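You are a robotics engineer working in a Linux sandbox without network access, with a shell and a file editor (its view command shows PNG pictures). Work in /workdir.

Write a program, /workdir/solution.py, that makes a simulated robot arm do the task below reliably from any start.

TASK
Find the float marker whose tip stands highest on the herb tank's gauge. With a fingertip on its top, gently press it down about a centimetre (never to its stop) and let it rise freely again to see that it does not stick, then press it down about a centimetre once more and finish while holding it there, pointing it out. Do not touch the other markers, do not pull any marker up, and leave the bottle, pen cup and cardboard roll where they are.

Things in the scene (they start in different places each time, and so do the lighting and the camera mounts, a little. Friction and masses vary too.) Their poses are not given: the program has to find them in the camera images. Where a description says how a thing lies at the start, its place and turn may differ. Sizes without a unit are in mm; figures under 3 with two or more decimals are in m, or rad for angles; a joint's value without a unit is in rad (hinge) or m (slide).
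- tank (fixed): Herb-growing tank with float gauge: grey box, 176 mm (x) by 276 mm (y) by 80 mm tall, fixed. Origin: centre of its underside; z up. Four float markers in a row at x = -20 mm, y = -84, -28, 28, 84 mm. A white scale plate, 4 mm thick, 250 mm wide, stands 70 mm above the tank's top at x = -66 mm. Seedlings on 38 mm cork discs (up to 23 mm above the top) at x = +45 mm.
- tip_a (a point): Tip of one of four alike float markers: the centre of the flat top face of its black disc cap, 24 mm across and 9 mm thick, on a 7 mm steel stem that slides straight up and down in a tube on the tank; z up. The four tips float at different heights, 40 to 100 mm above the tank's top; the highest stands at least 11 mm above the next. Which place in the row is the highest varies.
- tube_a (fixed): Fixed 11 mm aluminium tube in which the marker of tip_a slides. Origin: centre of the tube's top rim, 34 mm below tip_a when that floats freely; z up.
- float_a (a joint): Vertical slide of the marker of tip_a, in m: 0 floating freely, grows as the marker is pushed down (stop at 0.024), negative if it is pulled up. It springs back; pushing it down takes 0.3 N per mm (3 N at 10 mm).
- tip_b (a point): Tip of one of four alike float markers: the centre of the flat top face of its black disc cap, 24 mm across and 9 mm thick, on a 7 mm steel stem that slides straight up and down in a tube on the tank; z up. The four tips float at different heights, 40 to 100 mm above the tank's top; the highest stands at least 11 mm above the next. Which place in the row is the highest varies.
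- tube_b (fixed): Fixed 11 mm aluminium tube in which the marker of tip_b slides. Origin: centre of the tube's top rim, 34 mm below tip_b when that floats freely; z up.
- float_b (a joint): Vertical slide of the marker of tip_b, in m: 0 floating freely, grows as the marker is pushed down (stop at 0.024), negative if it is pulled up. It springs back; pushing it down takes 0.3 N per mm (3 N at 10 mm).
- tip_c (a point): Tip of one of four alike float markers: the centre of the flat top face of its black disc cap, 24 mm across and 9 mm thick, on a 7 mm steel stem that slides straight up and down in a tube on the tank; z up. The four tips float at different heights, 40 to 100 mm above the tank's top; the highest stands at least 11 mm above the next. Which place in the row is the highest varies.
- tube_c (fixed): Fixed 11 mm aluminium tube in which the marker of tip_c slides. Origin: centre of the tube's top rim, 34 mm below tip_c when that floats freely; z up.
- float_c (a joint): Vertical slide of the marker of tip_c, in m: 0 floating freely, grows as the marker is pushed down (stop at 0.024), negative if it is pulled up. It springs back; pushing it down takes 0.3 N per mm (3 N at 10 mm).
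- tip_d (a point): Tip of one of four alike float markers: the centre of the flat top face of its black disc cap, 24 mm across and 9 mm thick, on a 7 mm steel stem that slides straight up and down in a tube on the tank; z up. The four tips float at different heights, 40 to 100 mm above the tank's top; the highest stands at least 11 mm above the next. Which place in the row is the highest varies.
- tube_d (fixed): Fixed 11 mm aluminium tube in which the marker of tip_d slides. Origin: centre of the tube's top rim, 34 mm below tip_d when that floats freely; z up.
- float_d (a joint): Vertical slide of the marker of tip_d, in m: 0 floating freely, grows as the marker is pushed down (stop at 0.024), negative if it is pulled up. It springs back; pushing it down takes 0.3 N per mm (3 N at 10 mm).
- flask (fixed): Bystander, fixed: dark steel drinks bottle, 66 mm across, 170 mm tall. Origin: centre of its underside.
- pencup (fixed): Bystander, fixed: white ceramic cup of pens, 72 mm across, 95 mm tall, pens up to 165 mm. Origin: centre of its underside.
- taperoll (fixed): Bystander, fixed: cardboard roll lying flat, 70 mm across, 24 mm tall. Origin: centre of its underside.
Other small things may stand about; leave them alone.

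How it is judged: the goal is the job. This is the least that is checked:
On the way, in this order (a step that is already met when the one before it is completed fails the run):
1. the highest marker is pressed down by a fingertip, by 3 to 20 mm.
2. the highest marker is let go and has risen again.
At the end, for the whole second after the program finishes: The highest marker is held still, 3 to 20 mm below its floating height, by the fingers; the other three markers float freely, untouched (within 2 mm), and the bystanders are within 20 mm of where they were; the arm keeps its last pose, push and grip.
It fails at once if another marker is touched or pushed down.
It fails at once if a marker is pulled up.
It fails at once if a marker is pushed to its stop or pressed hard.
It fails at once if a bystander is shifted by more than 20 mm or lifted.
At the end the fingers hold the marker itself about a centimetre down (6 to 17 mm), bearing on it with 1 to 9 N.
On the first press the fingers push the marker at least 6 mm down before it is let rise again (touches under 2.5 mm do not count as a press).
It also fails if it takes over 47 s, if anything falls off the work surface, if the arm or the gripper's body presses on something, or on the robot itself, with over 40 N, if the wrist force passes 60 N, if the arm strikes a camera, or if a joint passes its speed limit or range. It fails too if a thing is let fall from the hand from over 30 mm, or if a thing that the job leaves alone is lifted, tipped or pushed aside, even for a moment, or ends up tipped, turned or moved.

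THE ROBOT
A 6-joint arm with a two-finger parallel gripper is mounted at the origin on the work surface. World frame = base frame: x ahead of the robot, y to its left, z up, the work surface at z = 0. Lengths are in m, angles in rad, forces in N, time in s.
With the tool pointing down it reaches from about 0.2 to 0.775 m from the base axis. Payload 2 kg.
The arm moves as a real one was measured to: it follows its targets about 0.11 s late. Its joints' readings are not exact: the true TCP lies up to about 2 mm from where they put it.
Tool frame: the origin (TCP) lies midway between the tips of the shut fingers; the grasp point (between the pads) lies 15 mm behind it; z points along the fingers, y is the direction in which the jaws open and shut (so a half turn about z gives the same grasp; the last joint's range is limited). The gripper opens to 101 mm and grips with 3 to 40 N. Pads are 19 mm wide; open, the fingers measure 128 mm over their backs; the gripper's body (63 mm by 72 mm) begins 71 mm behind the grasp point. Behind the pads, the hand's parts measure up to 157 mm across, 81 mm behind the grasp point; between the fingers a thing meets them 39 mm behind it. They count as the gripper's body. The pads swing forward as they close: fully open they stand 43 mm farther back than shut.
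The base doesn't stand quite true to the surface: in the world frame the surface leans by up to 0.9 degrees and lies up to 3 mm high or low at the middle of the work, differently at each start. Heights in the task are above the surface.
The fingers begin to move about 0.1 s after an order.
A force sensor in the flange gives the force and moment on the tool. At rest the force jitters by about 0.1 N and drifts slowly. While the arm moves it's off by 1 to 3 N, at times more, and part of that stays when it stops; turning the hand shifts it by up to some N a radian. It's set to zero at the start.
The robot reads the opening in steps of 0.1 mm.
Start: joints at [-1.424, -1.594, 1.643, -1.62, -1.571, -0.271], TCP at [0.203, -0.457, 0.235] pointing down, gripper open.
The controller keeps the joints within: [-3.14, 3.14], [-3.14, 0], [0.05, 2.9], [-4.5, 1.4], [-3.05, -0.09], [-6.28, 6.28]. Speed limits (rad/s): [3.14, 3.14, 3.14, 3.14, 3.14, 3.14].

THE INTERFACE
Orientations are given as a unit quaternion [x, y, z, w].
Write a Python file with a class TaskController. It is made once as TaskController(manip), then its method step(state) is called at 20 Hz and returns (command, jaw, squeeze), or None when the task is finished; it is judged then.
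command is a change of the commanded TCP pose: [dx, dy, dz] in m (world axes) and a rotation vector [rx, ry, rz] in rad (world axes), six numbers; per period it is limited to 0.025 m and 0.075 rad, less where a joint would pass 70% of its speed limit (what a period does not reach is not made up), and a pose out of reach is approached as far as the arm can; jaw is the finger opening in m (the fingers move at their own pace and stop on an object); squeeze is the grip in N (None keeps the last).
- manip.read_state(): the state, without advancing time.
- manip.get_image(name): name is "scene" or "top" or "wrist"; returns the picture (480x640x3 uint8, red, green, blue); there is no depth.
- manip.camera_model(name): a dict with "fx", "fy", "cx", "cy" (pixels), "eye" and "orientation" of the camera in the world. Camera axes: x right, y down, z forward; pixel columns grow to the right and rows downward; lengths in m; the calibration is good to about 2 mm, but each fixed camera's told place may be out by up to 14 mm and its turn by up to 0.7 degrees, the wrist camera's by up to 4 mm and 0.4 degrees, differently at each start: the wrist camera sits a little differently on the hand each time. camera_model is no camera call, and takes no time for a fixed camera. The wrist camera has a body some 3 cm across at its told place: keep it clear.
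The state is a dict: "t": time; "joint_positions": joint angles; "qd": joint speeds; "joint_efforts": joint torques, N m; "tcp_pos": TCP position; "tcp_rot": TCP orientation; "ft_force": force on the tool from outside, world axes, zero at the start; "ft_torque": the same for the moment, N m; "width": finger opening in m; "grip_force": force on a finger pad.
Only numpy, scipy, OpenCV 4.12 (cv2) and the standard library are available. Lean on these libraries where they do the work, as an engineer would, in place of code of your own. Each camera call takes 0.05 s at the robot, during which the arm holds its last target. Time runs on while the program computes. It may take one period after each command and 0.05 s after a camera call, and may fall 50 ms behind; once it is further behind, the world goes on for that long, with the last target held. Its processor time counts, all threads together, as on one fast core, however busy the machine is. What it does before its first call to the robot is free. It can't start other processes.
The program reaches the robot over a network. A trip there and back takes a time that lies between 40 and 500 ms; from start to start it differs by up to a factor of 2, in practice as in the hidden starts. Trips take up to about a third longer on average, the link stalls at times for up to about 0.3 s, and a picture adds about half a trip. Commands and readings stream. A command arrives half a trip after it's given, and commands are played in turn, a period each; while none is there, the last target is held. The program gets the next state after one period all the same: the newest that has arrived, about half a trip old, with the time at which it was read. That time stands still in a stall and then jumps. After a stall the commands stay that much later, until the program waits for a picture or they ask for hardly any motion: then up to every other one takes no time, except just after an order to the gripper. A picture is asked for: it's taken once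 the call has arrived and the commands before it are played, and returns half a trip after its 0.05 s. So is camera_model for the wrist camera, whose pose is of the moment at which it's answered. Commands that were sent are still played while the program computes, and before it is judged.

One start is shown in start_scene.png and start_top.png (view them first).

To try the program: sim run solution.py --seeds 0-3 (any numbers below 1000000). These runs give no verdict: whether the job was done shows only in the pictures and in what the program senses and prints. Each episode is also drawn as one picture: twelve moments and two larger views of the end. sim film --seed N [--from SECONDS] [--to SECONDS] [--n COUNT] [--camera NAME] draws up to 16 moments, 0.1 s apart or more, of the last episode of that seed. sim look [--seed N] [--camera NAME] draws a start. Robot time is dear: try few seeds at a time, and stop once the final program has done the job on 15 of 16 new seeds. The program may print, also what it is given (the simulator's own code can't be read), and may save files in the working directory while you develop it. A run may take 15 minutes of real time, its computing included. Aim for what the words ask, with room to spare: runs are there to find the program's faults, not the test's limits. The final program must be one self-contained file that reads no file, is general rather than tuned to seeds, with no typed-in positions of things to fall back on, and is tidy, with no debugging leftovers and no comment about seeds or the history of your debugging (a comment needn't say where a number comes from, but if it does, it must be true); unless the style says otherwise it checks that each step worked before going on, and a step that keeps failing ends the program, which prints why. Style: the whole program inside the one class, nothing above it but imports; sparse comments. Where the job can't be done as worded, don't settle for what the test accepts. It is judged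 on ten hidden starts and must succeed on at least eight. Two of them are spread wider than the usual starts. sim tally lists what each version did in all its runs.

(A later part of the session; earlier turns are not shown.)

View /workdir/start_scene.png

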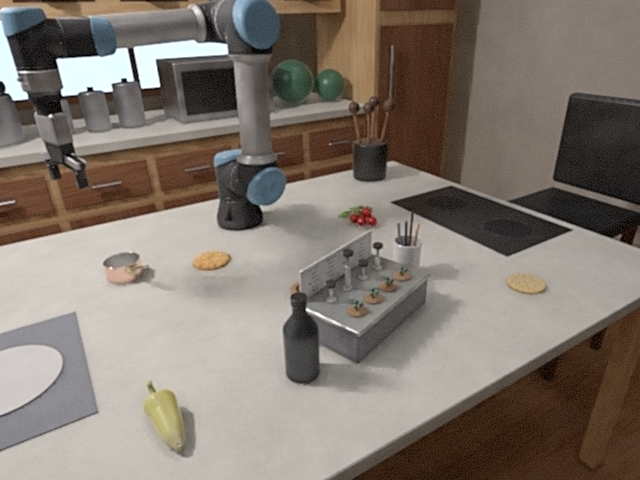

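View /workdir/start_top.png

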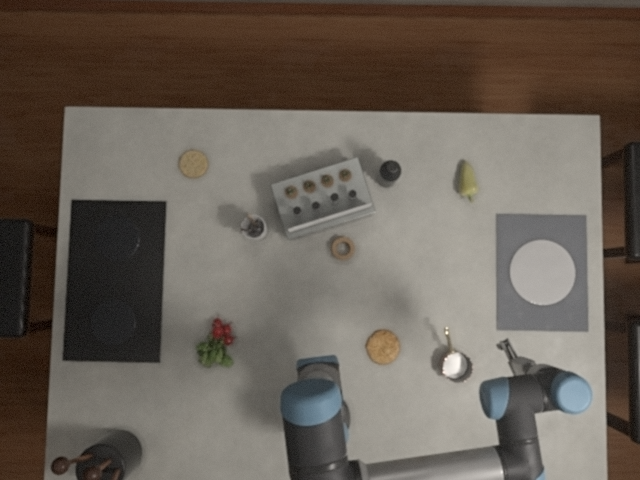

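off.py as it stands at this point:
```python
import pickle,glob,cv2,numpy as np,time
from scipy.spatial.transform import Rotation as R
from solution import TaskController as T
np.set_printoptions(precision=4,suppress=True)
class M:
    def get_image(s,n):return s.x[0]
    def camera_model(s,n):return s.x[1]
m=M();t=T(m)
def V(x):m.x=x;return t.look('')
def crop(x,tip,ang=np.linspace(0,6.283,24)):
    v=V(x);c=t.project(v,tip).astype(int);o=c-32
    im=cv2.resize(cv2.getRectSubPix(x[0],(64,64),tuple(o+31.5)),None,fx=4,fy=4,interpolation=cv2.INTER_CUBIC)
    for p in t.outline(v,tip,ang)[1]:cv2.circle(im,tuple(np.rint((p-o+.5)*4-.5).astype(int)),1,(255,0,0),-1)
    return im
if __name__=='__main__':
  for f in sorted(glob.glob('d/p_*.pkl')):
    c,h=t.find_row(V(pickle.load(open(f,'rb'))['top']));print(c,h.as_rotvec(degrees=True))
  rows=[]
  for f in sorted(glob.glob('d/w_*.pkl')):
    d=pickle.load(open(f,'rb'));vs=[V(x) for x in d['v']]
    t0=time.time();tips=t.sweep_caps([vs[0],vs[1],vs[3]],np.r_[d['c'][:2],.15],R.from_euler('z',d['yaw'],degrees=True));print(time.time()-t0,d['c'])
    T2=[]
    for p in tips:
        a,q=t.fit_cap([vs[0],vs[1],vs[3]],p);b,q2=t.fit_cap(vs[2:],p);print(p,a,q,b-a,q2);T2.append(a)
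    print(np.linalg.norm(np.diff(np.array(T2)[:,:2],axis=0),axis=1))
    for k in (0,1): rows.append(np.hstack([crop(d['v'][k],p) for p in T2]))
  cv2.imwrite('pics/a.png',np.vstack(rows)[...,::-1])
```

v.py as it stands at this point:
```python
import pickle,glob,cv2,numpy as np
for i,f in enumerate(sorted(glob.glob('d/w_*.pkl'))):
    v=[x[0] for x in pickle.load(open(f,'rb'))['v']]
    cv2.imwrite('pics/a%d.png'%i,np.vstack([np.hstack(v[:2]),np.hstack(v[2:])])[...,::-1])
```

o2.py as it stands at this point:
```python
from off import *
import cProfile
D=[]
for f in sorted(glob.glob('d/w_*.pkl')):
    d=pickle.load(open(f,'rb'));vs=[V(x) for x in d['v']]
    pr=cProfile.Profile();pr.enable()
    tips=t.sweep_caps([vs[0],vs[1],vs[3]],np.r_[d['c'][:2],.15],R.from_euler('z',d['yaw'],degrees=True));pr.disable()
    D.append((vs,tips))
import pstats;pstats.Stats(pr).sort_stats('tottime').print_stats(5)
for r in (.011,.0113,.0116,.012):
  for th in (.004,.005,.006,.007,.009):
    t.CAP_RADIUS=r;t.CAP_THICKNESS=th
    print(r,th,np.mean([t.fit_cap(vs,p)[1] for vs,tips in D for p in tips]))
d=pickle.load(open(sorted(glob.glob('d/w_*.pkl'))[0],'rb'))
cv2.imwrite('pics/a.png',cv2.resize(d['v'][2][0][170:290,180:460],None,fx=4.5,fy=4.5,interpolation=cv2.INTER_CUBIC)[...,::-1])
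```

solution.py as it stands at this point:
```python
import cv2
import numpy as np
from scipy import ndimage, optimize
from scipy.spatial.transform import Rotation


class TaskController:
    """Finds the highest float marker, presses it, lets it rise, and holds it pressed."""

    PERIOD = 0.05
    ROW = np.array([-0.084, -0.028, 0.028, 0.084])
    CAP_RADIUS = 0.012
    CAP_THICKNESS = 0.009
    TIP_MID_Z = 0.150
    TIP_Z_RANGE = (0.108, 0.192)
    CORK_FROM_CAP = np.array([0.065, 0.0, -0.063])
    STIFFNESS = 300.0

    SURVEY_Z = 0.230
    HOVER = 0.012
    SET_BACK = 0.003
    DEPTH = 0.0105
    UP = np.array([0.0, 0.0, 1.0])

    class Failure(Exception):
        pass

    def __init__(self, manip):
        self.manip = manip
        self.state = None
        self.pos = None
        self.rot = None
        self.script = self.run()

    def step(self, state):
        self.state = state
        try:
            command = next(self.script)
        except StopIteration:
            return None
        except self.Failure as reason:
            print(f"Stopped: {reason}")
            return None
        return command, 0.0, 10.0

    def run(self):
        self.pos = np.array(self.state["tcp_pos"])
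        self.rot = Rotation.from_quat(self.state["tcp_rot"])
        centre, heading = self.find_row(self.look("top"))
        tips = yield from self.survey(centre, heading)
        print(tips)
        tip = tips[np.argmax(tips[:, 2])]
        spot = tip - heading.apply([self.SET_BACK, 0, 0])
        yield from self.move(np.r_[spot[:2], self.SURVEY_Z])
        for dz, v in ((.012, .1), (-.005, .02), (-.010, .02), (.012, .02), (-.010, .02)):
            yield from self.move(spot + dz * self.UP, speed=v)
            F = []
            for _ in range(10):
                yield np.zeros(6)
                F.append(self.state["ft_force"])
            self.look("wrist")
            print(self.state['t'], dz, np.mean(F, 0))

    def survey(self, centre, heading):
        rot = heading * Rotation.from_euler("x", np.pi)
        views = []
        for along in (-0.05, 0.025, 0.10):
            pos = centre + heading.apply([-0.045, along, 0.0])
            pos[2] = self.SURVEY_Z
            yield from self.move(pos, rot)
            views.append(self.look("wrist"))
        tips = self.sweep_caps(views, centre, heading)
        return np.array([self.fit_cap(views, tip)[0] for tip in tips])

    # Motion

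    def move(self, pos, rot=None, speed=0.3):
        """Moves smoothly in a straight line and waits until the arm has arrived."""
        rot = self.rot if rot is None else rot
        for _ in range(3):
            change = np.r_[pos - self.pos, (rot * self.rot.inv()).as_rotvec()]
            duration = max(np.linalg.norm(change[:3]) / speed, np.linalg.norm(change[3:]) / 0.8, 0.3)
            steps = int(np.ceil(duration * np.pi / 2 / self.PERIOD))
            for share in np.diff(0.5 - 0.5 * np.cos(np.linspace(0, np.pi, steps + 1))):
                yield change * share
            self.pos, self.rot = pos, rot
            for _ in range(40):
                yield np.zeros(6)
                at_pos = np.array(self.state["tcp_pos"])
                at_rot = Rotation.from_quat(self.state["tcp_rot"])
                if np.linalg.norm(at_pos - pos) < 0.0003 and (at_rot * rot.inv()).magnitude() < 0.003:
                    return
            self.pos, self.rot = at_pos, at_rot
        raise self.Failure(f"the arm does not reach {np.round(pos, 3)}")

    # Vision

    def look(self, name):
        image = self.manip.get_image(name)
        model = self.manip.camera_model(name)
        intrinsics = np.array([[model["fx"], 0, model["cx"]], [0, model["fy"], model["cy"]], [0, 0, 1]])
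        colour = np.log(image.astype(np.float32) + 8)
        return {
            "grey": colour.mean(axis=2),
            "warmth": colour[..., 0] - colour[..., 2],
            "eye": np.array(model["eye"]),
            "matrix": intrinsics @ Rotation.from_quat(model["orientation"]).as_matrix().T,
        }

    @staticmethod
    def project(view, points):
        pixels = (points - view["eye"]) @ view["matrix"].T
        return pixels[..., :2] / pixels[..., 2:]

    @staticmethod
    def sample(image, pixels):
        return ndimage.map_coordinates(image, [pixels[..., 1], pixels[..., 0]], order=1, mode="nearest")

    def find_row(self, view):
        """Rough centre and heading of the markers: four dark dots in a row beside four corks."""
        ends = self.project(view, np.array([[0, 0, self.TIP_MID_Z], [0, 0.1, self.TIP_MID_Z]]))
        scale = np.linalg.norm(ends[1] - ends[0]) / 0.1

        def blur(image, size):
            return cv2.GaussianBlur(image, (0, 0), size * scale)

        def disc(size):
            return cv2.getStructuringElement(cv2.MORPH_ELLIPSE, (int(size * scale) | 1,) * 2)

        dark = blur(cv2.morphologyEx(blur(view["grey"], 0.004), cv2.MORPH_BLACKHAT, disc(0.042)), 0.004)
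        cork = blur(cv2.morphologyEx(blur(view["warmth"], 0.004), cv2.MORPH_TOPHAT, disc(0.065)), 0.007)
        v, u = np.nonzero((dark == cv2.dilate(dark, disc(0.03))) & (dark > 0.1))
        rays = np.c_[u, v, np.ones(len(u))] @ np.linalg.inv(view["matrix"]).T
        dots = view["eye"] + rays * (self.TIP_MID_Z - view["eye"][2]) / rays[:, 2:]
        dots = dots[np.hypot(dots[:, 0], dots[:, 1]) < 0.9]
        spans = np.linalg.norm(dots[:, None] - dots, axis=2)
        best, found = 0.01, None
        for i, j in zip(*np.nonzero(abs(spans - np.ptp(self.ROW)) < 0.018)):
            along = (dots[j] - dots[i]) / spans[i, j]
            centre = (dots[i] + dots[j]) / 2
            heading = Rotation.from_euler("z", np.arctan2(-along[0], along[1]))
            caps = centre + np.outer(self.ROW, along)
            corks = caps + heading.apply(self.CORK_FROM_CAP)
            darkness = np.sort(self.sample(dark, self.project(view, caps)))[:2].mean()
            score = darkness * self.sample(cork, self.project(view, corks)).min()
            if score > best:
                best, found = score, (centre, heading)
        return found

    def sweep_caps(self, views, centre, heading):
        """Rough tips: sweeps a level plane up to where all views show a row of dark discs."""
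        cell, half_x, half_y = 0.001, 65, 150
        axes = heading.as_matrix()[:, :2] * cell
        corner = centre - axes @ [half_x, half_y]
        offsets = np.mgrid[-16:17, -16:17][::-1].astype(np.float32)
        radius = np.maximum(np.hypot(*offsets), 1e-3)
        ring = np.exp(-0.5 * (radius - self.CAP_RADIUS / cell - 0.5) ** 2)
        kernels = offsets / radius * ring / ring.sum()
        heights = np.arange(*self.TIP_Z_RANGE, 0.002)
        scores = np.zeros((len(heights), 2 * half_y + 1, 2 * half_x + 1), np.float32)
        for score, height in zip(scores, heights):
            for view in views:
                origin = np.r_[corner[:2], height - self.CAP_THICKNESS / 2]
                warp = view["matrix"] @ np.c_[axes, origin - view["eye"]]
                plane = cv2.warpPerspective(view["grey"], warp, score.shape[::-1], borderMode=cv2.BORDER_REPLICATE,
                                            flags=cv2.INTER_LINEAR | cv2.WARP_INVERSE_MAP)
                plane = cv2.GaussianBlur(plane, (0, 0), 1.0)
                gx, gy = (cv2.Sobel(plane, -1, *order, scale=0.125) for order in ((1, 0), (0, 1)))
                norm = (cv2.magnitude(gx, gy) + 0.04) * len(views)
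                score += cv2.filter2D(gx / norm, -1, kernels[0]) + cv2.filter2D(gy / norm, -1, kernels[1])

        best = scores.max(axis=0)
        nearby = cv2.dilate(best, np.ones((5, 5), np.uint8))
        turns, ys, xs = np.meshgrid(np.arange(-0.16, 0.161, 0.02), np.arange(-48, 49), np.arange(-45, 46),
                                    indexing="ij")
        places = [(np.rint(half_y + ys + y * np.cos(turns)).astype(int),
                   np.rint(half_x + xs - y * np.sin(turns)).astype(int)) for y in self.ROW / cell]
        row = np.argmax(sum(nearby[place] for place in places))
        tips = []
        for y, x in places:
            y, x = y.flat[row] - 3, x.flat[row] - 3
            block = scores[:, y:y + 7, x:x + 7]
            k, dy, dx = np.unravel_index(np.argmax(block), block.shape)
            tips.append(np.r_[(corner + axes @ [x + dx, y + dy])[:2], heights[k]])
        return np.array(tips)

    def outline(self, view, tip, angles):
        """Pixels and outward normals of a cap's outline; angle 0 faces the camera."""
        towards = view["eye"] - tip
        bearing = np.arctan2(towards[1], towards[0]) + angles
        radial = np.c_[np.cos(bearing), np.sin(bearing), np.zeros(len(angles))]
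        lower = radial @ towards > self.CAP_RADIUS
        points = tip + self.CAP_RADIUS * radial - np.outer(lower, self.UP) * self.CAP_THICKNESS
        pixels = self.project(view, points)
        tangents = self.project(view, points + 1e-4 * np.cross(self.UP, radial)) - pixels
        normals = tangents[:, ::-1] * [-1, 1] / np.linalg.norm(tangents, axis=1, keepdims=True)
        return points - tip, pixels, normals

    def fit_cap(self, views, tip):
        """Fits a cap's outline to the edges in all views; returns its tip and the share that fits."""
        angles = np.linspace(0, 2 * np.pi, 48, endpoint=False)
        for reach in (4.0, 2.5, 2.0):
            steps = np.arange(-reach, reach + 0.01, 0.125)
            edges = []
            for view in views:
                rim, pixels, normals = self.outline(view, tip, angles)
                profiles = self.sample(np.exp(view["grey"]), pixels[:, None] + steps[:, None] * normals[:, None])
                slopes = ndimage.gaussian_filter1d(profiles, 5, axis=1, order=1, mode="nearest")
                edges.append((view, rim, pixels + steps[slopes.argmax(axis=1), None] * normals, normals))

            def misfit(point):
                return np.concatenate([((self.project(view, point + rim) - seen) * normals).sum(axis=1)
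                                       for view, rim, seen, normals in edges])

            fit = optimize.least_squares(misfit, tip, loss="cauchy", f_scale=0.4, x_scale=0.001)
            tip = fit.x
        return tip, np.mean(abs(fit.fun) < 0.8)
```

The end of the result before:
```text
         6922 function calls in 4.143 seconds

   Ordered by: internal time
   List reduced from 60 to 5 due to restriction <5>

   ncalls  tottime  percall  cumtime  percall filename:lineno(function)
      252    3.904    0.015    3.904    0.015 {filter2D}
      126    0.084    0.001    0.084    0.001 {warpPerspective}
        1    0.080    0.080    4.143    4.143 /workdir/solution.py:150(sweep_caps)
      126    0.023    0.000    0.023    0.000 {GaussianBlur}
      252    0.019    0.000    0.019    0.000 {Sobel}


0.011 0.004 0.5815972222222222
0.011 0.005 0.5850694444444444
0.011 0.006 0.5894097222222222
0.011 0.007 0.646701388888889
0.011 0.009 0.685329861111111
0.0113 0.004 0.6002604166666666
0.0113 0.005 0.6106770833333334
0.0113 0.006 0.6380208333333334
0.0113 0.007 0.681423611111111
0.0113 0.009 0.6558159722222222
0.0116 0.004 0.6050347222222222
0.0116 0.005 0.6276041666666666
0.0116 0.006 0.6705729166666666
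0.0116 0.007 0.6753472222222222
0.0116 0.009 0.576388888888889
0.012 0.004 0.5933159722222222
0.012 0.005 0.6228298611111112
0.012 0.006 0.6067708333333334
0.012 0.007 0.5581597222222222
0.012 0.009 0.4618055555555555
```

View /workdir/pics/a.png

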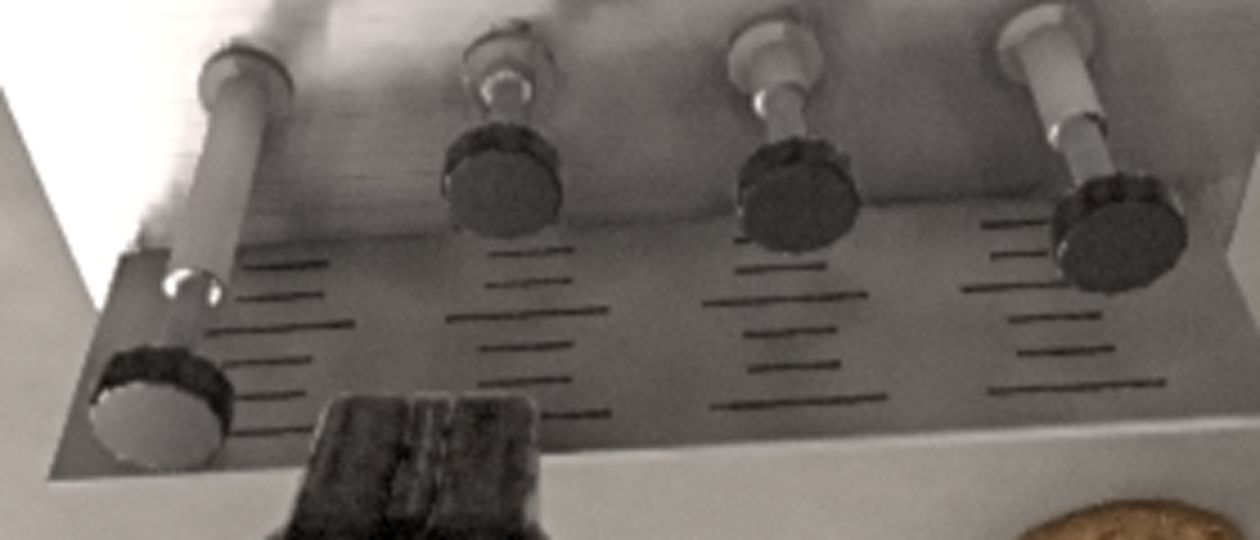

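```bash
cd /workdir; python3 - <<'E'
s=open('solution.py').read()
a=s.index('        for score, height in zip(scores, heights):');b=s.index('        best = scores.max(axis=0)')
s=s[:a]+'''        for score, height in zip(scores, heights):
            edges = np.zeros((2, *score.shape), np.float32)
            for view in views:
                origin = np.r_[corner[:2], height - self.CAP_THICKNESS / 2]
                warp = view["matrix"] @ np.c_[axes, origin - view["eye"]]
                plane = cv2.warpPerspective(view["grey"], warp, score.shape[::-1], borderMode=cv2.BORDER_REPLICATE,
                                            flags=cv2.INTER_LINEAR | cv2.WARP_INVERSE_MAP)
                slope = np.array(np.gradient(cv2.GaussianBlur(plane, (0, 0), 1.0)))
                edges += slope / (np.linalg.norm(slope, axis=0) + 0.04)
            score[:] = signal.fftconvolve(edges, kernels, "same", axes=(1, 2)).sum(axis=0) / len(views)

'''+s[b:]
s=s.replace("np.mgrid[-16:17, -16:17][::-1].astype","np.mgrid[-16:17, -16:17].astype").replace("kernels = offsets /","kernels = -offsets /").replace("self.CAP_RADIUS / cell - 0.5","self.CAP_RADIUS / cell").replace("ndimage, optimize","ndimage, optimize, signal")
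a=s.index('    def fit_cap')
s=s[:a]+'''    def fit_outline(self, view, tip, angles):
        """Shifts a cap's outline onto the image edges; returns the tip's pixel and the share that fits."""
        pixels, normals = self.outline(view, tip, angles)[1:]
        shift = np.zeros(2)
        for reach in (5.0, 3.0, 2.0):
            steps = np.arange(-reach, reach + 0.01, 0.125)
            profiles = self.sample(view["grey"], (pixels + shift)[:, None] + steps[:, None] * normals[:, None])
            slopes = ndimage.gaussian_filter1d(np.exp(profiles), 5, axis=1, order=1, mode="nearest")
            seen = steps[slopes.argmax(axis=1)] + normals @ shift
            fit = optimize.least_squares(lambda s: normals @ s - seen, shift, loss="cauchy", f_scale=0.7)
            shift = fit.x
        return self.project(view, tip) + shift, np.mean(abs(fit.fun) < 0.8)

    def fit_cap(self, views, tip):
        angles = np.linspace(0, 2 * np.pi, 48, endpoint=False)
        seen, share = map(np.array, zip(*(self.fit_outline(view, tip, angles) for view in views)))
        fit = optimize.least_squares(lambda p: ([self.project(view, p) for view in views] - seen).ravel(), tip, x_scale=0.001)
        return fit.x, share, fit.fun
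'''
open('solution.py','w').write(s)
E
cat > o2.py <<'E'
from off import *
D=[]
for f in sorted(glob.glob('d/w_*.pkl')):
    d=pickle.load(open(f,'rb'));vs=[V(x) for x in d['v']]
    t0=time.process_time()
    tips=t.sweep_caps([vs[0],vs[1],vs[3]],np.r_[d['c'][:2],.15],R.from_euler('z',d['yaw'],degrees=True));print(time.process_time()-t0)
    D.append((vs,tips))
for r in (.011,.0113,.0116,.012):
  for th in (.006,.007,.008,.009):
    t.CAP_RADIUS=r;t.CAP_THICKNESS=th
    print(r,th,np.mean([t.fit_cap(vs,p)[1] for vs,tips in D for p in tips]))
t.CAP_RADIUS=.0115;t.CAP_THICKNESS=.008
np.set_printoptions(precision=2,linewidth=200)
for vs,tips in D:
  P=[]
  for p in tips:
    a,q,r=t.fit_cap([vs[0],vs[3],vs[1]],p);b,_,r2=t.fit_cap(vs,p);print(p*1e3,a*1e3,q,r,(b-a)*1e3,r2);P.append(a)
  print(np.linalg.norm(np.diff(np.array(P)[:,:2],axis=0),axis=1)*1e3)
E
python3 o2.py
```

```text
0.3043145610000002
0.28655703200000016
0.47015673000000024
0.011 0.006 0.6970486111111112
0.011 0.007 0.7838541666666666
0.011 0.008 0.8337673611111112
0.011 0.009 0.841579861111111
0.0113 0.006 0.7886284722222222
0.0113 0.007 0.8355034722222223
0.0113 0.008 0.8311631944444446
0.0113 0.009 0.8051215277777777
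0.0116 0.006 0.80859375
0.0116 0.007 0.7955729166666666
0.0116 0.008 0.7743055555555557
0.0116 0.009 0.6649305555555555
0.012 0.006 0.7026909722222222
0.012 0.007 0.6267361111111112
0.012 0.008 0.5373263888888888
0.012 0.009 0.5121527777777778
[ 535.76 -199.    148.  ] [ 536.34 -198.34  148.11] [0.65 0.77 0.92] [ 0.2  -1.45 -0.38  0.08  0.2   1.37] [-0.05 -0.12 -0.02] [ 0.36 -1.46  0.35  1.36 -0.5  -0.04 -0.22  0.08]
[ 554.73 -145.17  136.  ] [ 554.47 -144.94  133.23] [0.6  0.58 0.73] [ 0.18 -1.06 -0.39 -0.04  0.22  1.1 ] [ 0.02 -0.09  0.23] [ 0.23 -1.03  0.41  1.12 -0.38 -0.12 -0.26  0.01]
[572.39 -91.88 126.  ] [572.37 -91.74 125.13] [0.94 0.77 0.62] [ 0.16 -1.3  -0.28  0.07  0.14  1.22] [ 0.    0.01 -0.01] [ 0.14 -1.3   0.12  1.22  0.05  0.   -0.3   0.07]
[590.6  -39.89 180.  ] [590.5  -39.78 181.24] [0.98 0.85 0.62] [ 0.1  -1.33 -0.3  -0.3   0.21  1.64] [ 0.04 -0.08  0.24] [-0.03 -1.29  0.3   1.68  0.08 -0.19 -0.33 -0.22]
[56.39 56.13 55.03]
[ 515.22 -168.63  126.  ] [ 514.96 -168.34  124.72] [0.77 0.98 0.98] [ 0.04 -0.79 -0.02  0.13 -0.01  0.66] [ 0.07 -0.03  0.31] [ 0.07 -0.76  0.21  0.69 -0.41 -0.19  0.12  0.19]
[ 530.09 -114.61  124.  ] [ 530.28 -114.49  122.42] [0.67 0.77 0.88] [ 0.02 -0.62 -0.    0.07 -0.01  0.54] [ 0.28 -0.03  1.19] [-0.23 -0.5   0.45  0.66 -0.37 -0.55  0.13  0.33]
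[544.97 -60.58 144.  ] [545.34 -60.71 143.11] [0.98 0.83 0.9 ] [ 0.03 -0.74 -0.12 -0.17  0.1   0.92] [ 0.23 -0.18  1.06] [-0.29 -0.62  0.49  1.04 -0.13 -0.57 -0.07  0.09]
[560.79  -6.85 168.  ] [560.48  -6.91 166.26] [0.96 0.94 0.81] [ 0.03 -0.66 -0.03  0.08  0.    0.58] [ 0.19 -0.37  0.98] [-0.36 -0.53  0.39  0.71  0.   -0.65 -0.03  0.37]
[55.99 55.84 55.89]
[595.8  168.72 134.  ] [595.75 169.05 133.49] [0.67 0.9  1.  ] [ 0.14 -1.44 -0.23  0.14  0.11  1.3 ] [ 0.02 -0.1  -0.06] [ 0.25 -1.45  0.18  1.29 -0.29 -0.01 -0.14  0.12]
[579.82 222.43 166.  ] [578.34 222.17 165.11] [0.65 0.62 0.83] [ 0.47 -1.88 -0.8   0.44  0.36  1.42] [ 0.   -0.13 -0.21] [ 0.67 -1.91  0.39  1.39 -0.37  0.11 -0.68  0.38]
[560.99 275.18 140.  ] [559.5  275.23 140.95] [0.73 0.75 0.79] [-0.28 -0.97  0.19 -1.03  0.08  2.03] [-0.13 -0.1  -0.9 ] [ 0.15 -1.07 -0.11  1.93 -0.37  0.47  0.3  -1.25]
[541.22 327.61 126.  ] [540.98 328.24 124.86] [0.98 0.85 0.83] [ 0.14 -0.83 -0.22  0.14  0.09  0.69] [0.03 0.01 0.16] [ 0.05 -0.82  0.1   0.7   0.13 -0.08 -0.26  0.18]
[55.9  56.3  56.15]
```

```bash
cd /workdir; sed -i 's/CAP_RADIUS = 0.012/CAP_RADIUS = 0.0112/' solution.py
cat > dbg_tail.py <<'E'


import pickle
_Base = TaskController
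class _M:
    def __init__(s, m): s.m = m; s.v = []
    def get_image(s, n): s.im = s.m.get_image(n); return s.im
    def camera_model(s, n):
        c = s.m.camera_model(n); s.v.append((s.im, c, n)); return c
class TaskController(_Base):
    def __init__(s, m):
        super().__init__(_M(m)); s._log = []
    def step(s, st):
        r = super().step(st)
        s._log.append((st, None if r is None else r[0]))
        if r is None:
            pickle.dump({'v': s.manip.v, 'log': s._log}, open('/workdir/d/r_%d.pkl' % (int(s.manip.v[0][1]['eye'][0]*1e6)), 'wb'))
        return r
E
cat solution.py dbg_tail.py > dbg.py; sim run dbg.py --seeds 3-5; ls -t d
```

```text
seed 3: ran (18.98 s, 0.23 s of it while the program computed)
  peaks (forces smoothed over 0.04 s; joint_speed as a share of its limit): {'wrist_N': 2.27, 'joint_speed': 0.17}
  printed:
    [[ 0.51697755 -0.2235112   0.12902356]
     [ 0.51305446 -0.16762219  0.12747513]
     [ 0.50905776 -0.11191059  0.13953461]
     [ 0.50482945 -0.05620333  0.16684679]]
    7.9583 0.012 [-1.95282509 -0.30045982 -0.83240593]
    10.275 -0.005 [-1.62702393  0.07684522  0.36449613]
    11.8 -0.01 [-2.06445682  0.21208091  1.24793251]
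    14.525 0.012 [-1.6798402   0.40971186 -0.88604318]
    17.3083 -0.01 [-2.50807303  0.24268197  1.39350649]
seed 4: ran (18.72 s, 0.32 s of it while the program computed)
  peaks (forces smoothed over 0.04 s; joint_speed as a share of its limit): {'wrist_N': 4.22, 'joint_speed': 0.25}
  printed:
    [[0.52444539 0.03285753 0.13406183]
     [0.5396452  0.08672942 0.12426533]
     [0.55514202 0.1404884  0.14330845]
     [0.57092286 0.19439861 0.16674883]]
    8.4417 0.012 [ 3.34893515 -0.28082252  0.02596323]
    10.6333 -0.005 [ 1.56935224 -1.22713661  2.35787597]
    12.0417 -0.01 [ 0.49572659 -1.05871642  4.07078463]
    14.5333 0.012 [ 3.23976547 -0.9434684  -0.03526753]
    17.1917 -0.01 [ 0.61389838 -1.36337168  3.9775926 ]
seed 5: ran (19.52 s, 0.26 s of it while the program computed)
  peaks (forces smoothed over 0.04 s; joint_speed as a share of its limit): {'wrist_N': 3.79, 'joint_speed': 0.24}
  printed:
    [[ 0.5016054  -0.02156493  0.16449811]
     [ 0.50931012  0.03421765  0.1453279 ]
     [ 0.51705642  0.08979652  0.12827505]
     [ 0.52493738  0.14530873  0.12689613]]
    8.875 0.012 [-0.92858853 -2.16022564  0.128071  ]
    11.1417 -0.005 [-1.8802303  -1.49078632  2.09895194]
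    12.6 -0.01 [-2.56008172 -1.2382492   3.48097477]
    15.2167 0.012 [-1.85480609 -2.30123365  0.0169868 ]
    17.9083 -0.01 [-2.81228261 -1.06238523  3.32876536]
seed 3 drawn, picture: /workdir/pics/film_12_3.png
seed 4 drawn, picture: /workdir/pics/film_12_4.png
seed 5 drawn, picture: /workdir/pics/film_12_5.png
3 run
r_396500.pkl
r_398815.pkl
r_388415.pkl
w_763.pkl
w_382.pkl
w_417.pkl
p_22577.pkl
p_4317.pkl
p_38206.pkl
p_95645.pkl
p_52827.pkl
p_24364.pkl
```

```bash
cd /workdir; cat > v.py <<'E'
import pickle,glob,cv2,numpy as np
import matplotlib;matplotlib.use('Agg');import matplotlib.pyplot as plt
rows=[];fig,ax=plt.subplots(3,2,figsize=(14,10))
for i,f in enumerate(sorted(glob.glob('d/r_*.pkl'))):
    d=pickle.load(open(f,'rb'))
    rows.append(np.hstack([cv2.resize(x[0][195:295,230:320],None,fx=3.2,fy=3.2,interpolation=cv2.INTER_CUBIC) for x in d['v'][4:]]))
    T=np.array([s['t'] for s,_ in d['log']]);z=np.array([s['tcp_pos'][2] for s,_ in d['log']]);F=np.array([s['ft_force'] for s,_ in d['log']])
    k=T>7;ax[i,0].plot(T[k],F[k]);ax[i,1].plot(z[k&(z<.185)]*1e3,F[k&(z<.185),2],'.-');ax[i,1].grid()
cv2.imwrite('pics/a.png',np.vstack(rows)[...,::-1]);plt.savefig('pics/b.png')
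E
python3 v.py
```

View /workdir/pics/a.png

View /workdir/pics/b.png

View /workdir/pics/film_12_4.png

```text
Traceback (most recent call last):
  File "/workdir/v.py", line 2, in <module>
    import matplotlib;matplotlib.use('Agg');import matplotlib.pyplot as plt
    ^^^^^^^^^^^^^^^^^
ModuleNotFoundError: No module named 'matplotlib'
```

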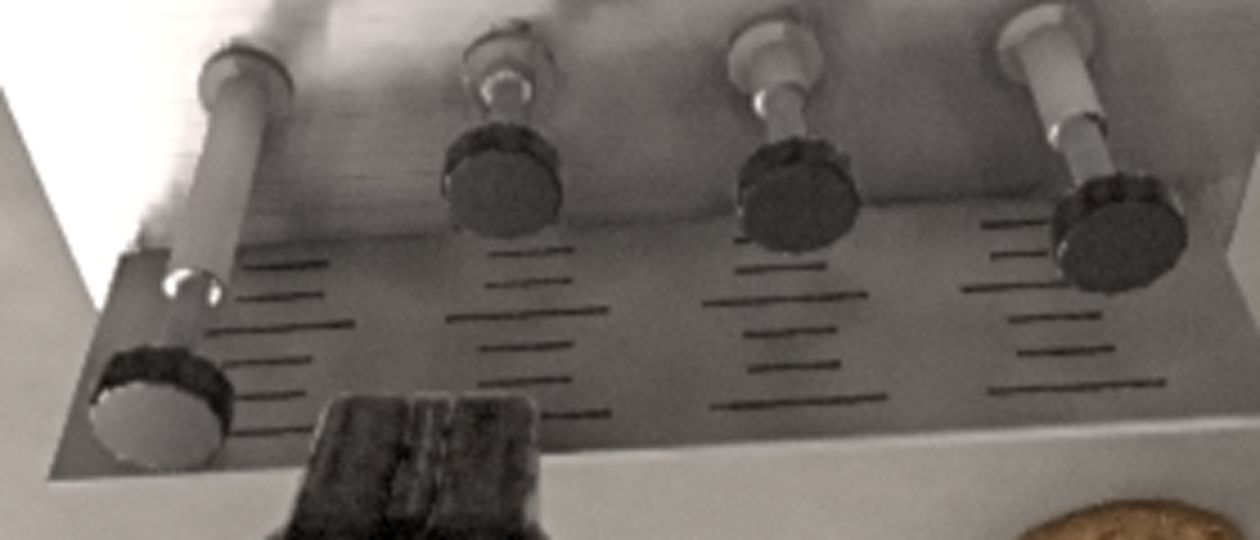

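```text
The path /workdir/pics/b.png does not exist. Please provide a valid path.
```

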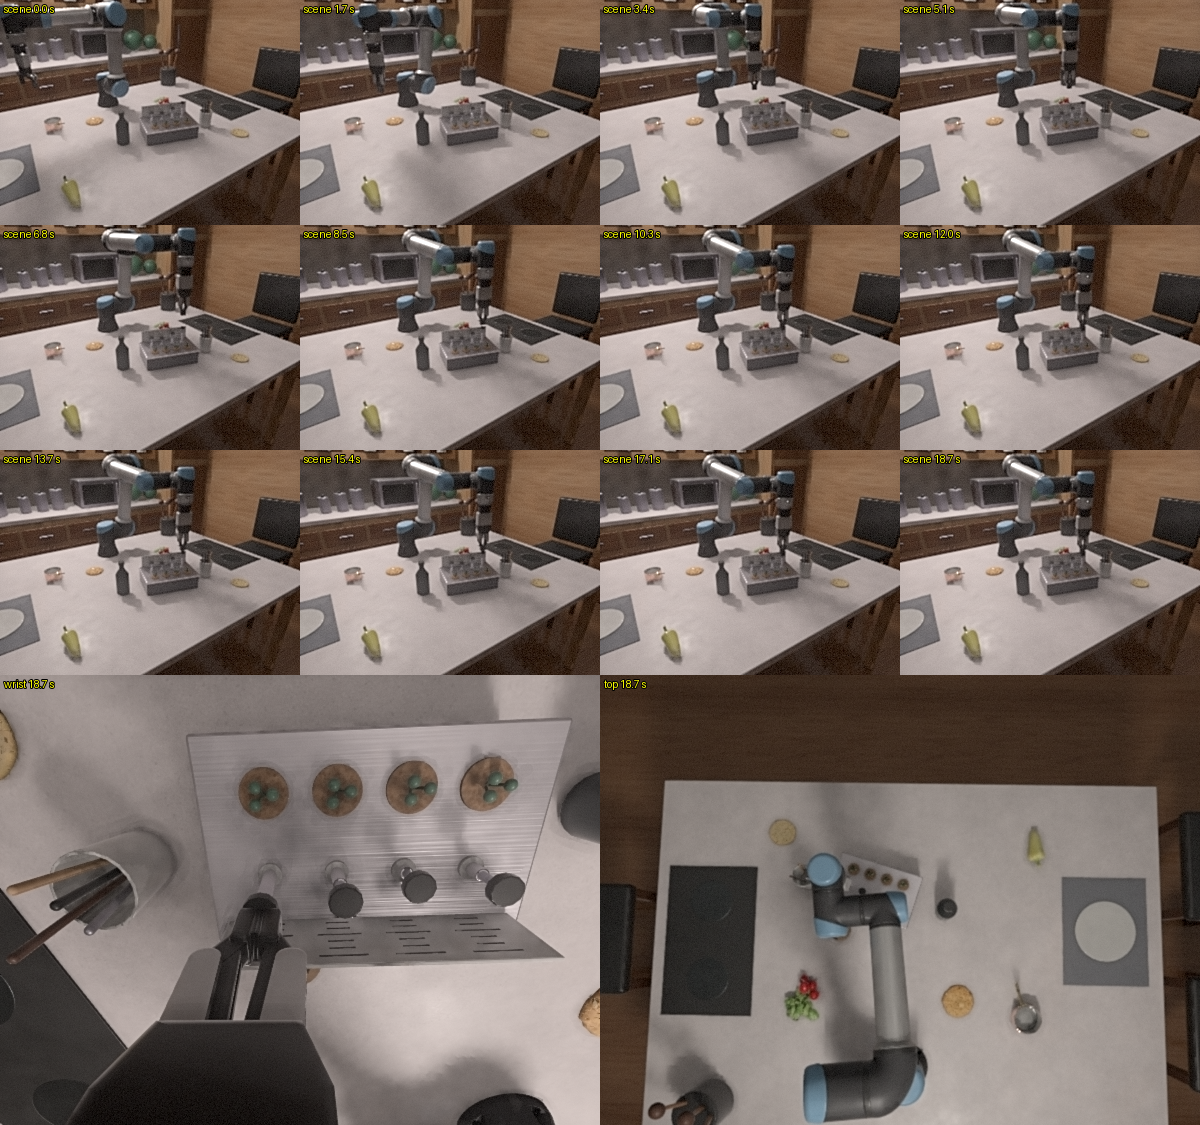

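```bash
cd /workdir; cat > v.py <<'E'
import pickle,glob,cv2,numpy as np
rows=[];pl=[]
for i,f in enumerate(sorted(glob.glob('d/r_*.pkl'))):
    d=pickle.load(open(f,'rb'))
    rows.append(np.hstack([cv2.resize(x[0][195:295,230:320],None,fx=3.2,fy=3.2,interpolation=cv2.INTER_CUBIC) for x in d['v'][4:]]))
    T=np.array([s['t'] for s,_ in d['log']]);z=np.array([s['tcp_pos'][2] for s,_ in d['log']]);F=np.array([s['ft_force'] for s,_ in d['log']])
    im=np.full((330,1300,3),255,np.uint8);k=T>7
    for n in range(-2,6):cv2.line(im,(0,240-n*40),(1300,240-n*40),(220,220,220))
    cv2.polylines(im,[np.c_[(T[k]-7)*100,240-F[k,2]*40].astype(np.int32)],False,(255,0,0))
    cv2.polylines(im,[np.c_[(T[k]-7)*100,120+(z[k]-z[-1])*300*40*.5].astype(np.int32)],False,(0,0,255))
    pl.append(im)
cv2.imwrite('pics/a.png',np.vstack(rows)[...,::-1]);cv2.imwrite('pics/b.png',np.vstack(pl))
E
python3 v.py
```

View /workdir/pics/a.png

View /workdir/pics/b.png

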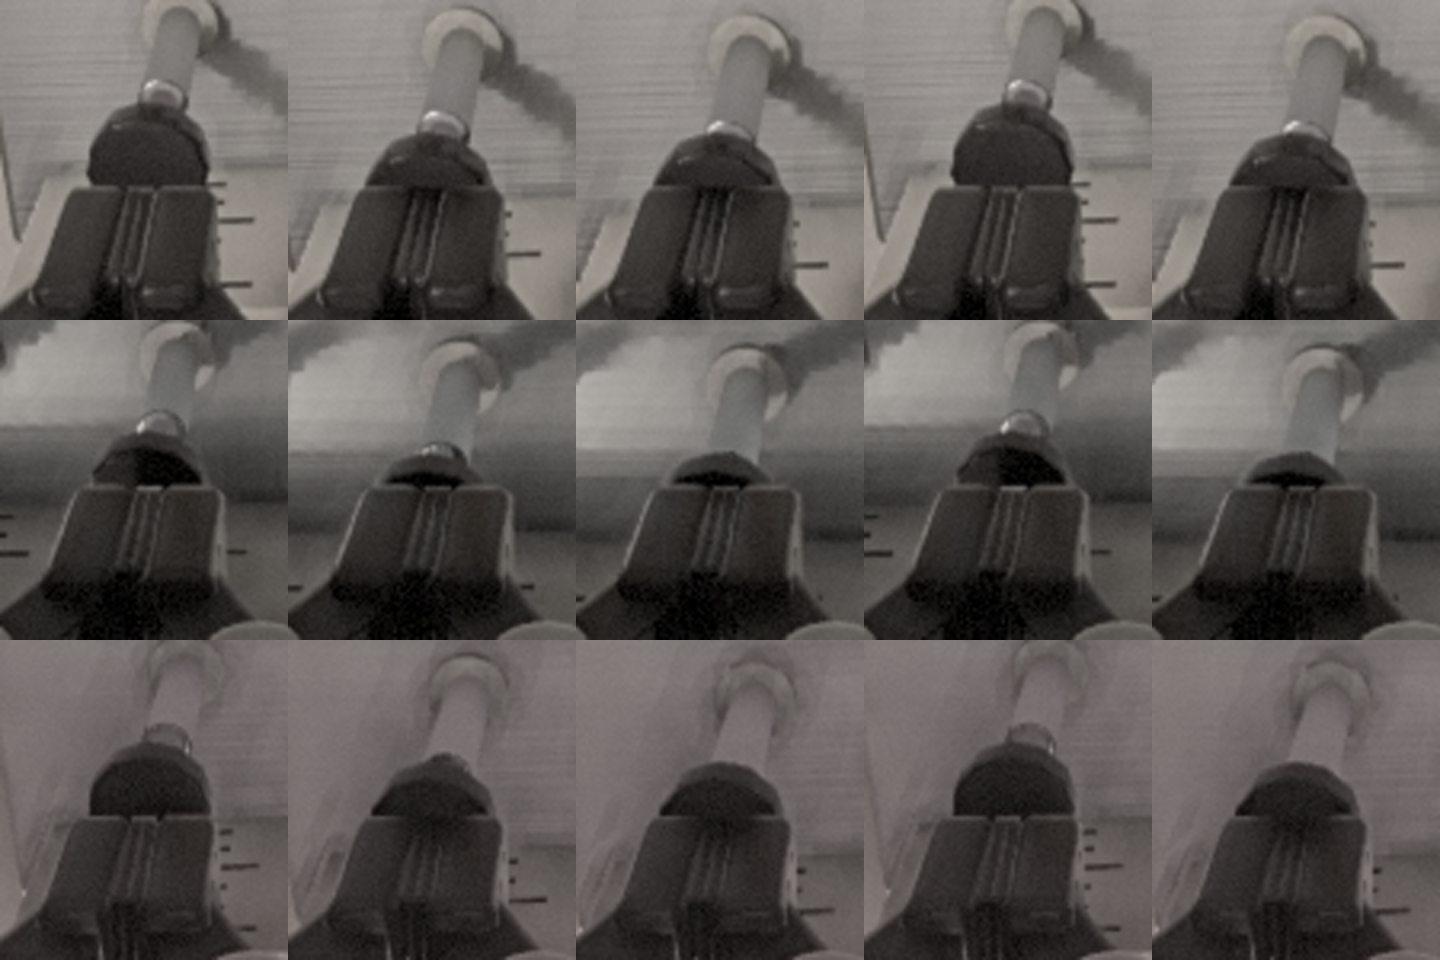

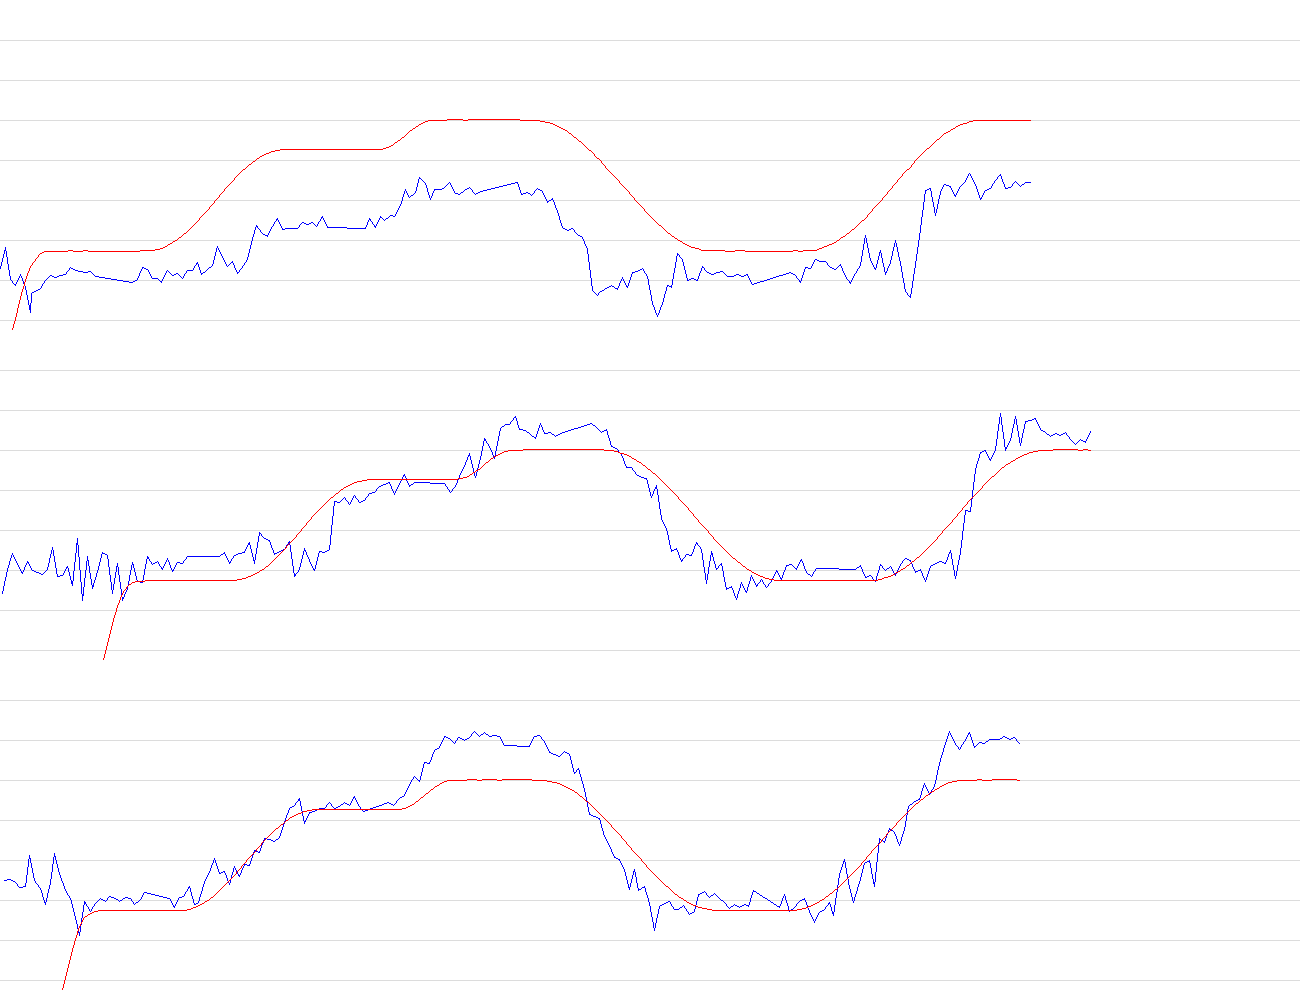

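```bash
cd /workdir; cat > o3.py <<'E'
from off import *
from scipy import ndimage
np.set_printoptions(precision=2,linewidth=220)
tips={'388415':[0.50482945,-0.05620333,0.16684679],'398815':[0.57092286,0.19439861,0.16674883],'396500':[0.5016054,-0.02156493,0.16449811]}
def rim(view,tip,drops,ang):
    off,_,n=t.outline(view,tip,np.radians(np.linspace(-ang,ang,31)))
    px=t.project(view,tip+off-drops[:,None,None]*t.UP)
    g=cv2.GaussianBlur(np.exp(view['grey']),(0,0),.6)
    s=t.sample(g,px+.75*n)-t.sample(g,px-.75*n)
    return np.tanh(s/15).mean(1)
ims=[]
for k,tip in tips.items():
    tip=np.array(tip);d=pickle.load(open('d/r_%s.pkl'%k,'rb'))
    drops=np.arange(-.012,.025,.00025)
    for ang in (40,50):
      o=[]
      for x in d['v'][4:]:
        s=rim(V(x),tip,drops,ang);o.append((drops[s.argmax()]*1e3,s.max()))
      print(k,ang,np.array(o).T.ravel())
    for x in d['v'][4:]:print(rim(V(x),tip,drops,50)[::6])
    ims.append(np.hstack([crop(x,tip-t.UP*dd*1e-3,np.radians(np.linspace(-50,50,9))) for x,(dd,_) in zip(d['v'][4:],o)]))
cv2.imwrite('pics/a.png',np.vstack(ims)[...,::-1])
E
python3 o3.py
```

View /workdir/pics/a.png

```text
388415 40 [ 2.75  5.25 10.5   2.75 10.5   0.93  0.91  0.98  0.93  0.98]
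388415 50 [ 2.75  5.5  10.5   2.75 10.5   0.94  0.92  0.98  0.94  0.98]
[ 0.17  0.23  0.13 -0.17 -0.29  0.16  0.55  0.64  0.76  0.9   0.94  0.83  0.58  0.51  0.47  0.35 -0.04 -0.25 -0.12  0.04  0.1   0.12  0.13  0.11  0.05]
[ 0.07  0.17  0.21  0.24  0.22 -0.09 -0.11  0.35  0.53  0.49  0.67  0.89  0.9   0.7   0.58  0.48  0.33 -0.08 -0.2  -0.1   0.02  0.1   0.11  0.1   0.11]
[ 0.21  0.16  0.05  0.06  0.11  0.15  0.26  0.29  0.03 -0.2   0.21  0.52  0.5   0.6   0.9   0.98  0.87  0.25 -0.11 -0.01  0.04  0.07  0.08  0.08  0.09]
[ 0.14  0.24  0.15 -0.14 -0.29  0.13  0.53  0.65  0.76  0.9   0.94  0.83  0.58  0.51  0.47  0.35 -0.06 -0.26 -0.11  0.08  0.13  0.1   0.1   0.09  0.04]
[ 0.23  0.16  0.03  0.04  0.12  0.15  0.27  0.29  0.03 -0.2   0.25  0.52  0.47  0.6   0.91  0.98  0.87  0.24 -0.1  -0.01  0.04  0.06  0.08  0.09  0.09]
398815 40 [ 3.   10.5  14.75  3.   14.75  0.88  0.72  0.94  0.89  0.94]
398815 50 [ 3.   10.5  14.75  3.   14.75  0.86  0.73  0.9   0.86  0.89]
[ 0.03  0.02  0.08  0.27  0.47  0.61  0.57  0.45  0.47  0.73  0.86  0.71  0.31  0.02  0.04  0.25  0.4   0.41  0.29  0.11 -0.02 -0.06 -0.06 -0.04 -0.04]
[ 0.1   0.01 -0.03  0.07  0.07  0.08  0.06  0.06  0.22  0.52  0.66  0.49  0.36  0.46  0.65  0.73  0.68  0.55  0.37  0.19 -0.01 -0.03 -0.02 -0.01 -0.03]
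[-0.02 -0.02  0.13  0.12 -0.03 -0.05  0.08  0.13  0.09  0.02  0.06  0.21  0.44  0.64  0.55  0.38  0.49  0.81  0.9   0.74  0.34  0.04 -0.04 -0.05 -0.03]
[ 0.12  0.07  0.08  0.25  0.46  0.61  0.56  0.42  0.45  0.72  0.86  0.73  0.31  0.02  0.05  0.27  0.42  0.4   0.26  0.09 -0.01 -0.04 -0.06 -0.06 -0.05]
[-0.    0.05  0.12  0.08 -0.    0.01  0.03  0.08  0.05  0.05  0.07  0.21  0.45  0.65  0.57  0.38  0.48  0.8   0.89  0.72  0.33  0.03 -0.04 -0.05 -0.03]
396500 40 [-9.    4.75 10.25 -8.75 10.25  0.88  0.76  0.96  0.89  0.95]
396500 50 [-8.75  5.   10.5  -8.5  10.25  0.88  0.71  0.9   0.89  0.9 ]
[0.05 0.61 0.88 0.8  0.6  0.57 0.71 0.78 0.62 0.19 0.06 0.14 0.18 0.2  0.35 0.33 0.16 0.06 0.03 0.05 0.08 0.08 0.06 0.04 0.02]
[ 0.08  0.23 -0.08 -0.38 -0.24  0.32  0.67  0.67  0.42  0.34  0.57  0.7   0.62  0.16  0.17  0.43  0.38  0.21  0.12  0.11  0.08  0.07  0.06  0.03  0.01]
[-0.02 -0.09 -0.11  0.04  0.2   0.05 -0.33 -0.33  0.13  0.63  0.69  0.47  0.3   0.52  0.82  0.9   0.74  0.23  0.02  0.02  0.08  0.13  0.13  0.1   0.07]
[0.07 0.56 0.88 0.81 0.59 0.58 0.71 0.78 0.62 0.2  0.07 0.15 0.17 0.19 0.34 0.34 0.18 0.05 0.04 0.07 0.07 0.06 0.03 0.04 0.06]
[-0.06 -0.14 -0.08  0.07  0.19  0.03 -0.3  -0.32  0.13  0.62  0.68  0.46  0.3   0.51  0.83  0.9   0.73  0.22  0.02  0.03  0.09  0.12  0.15  0.12  0.06]
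```

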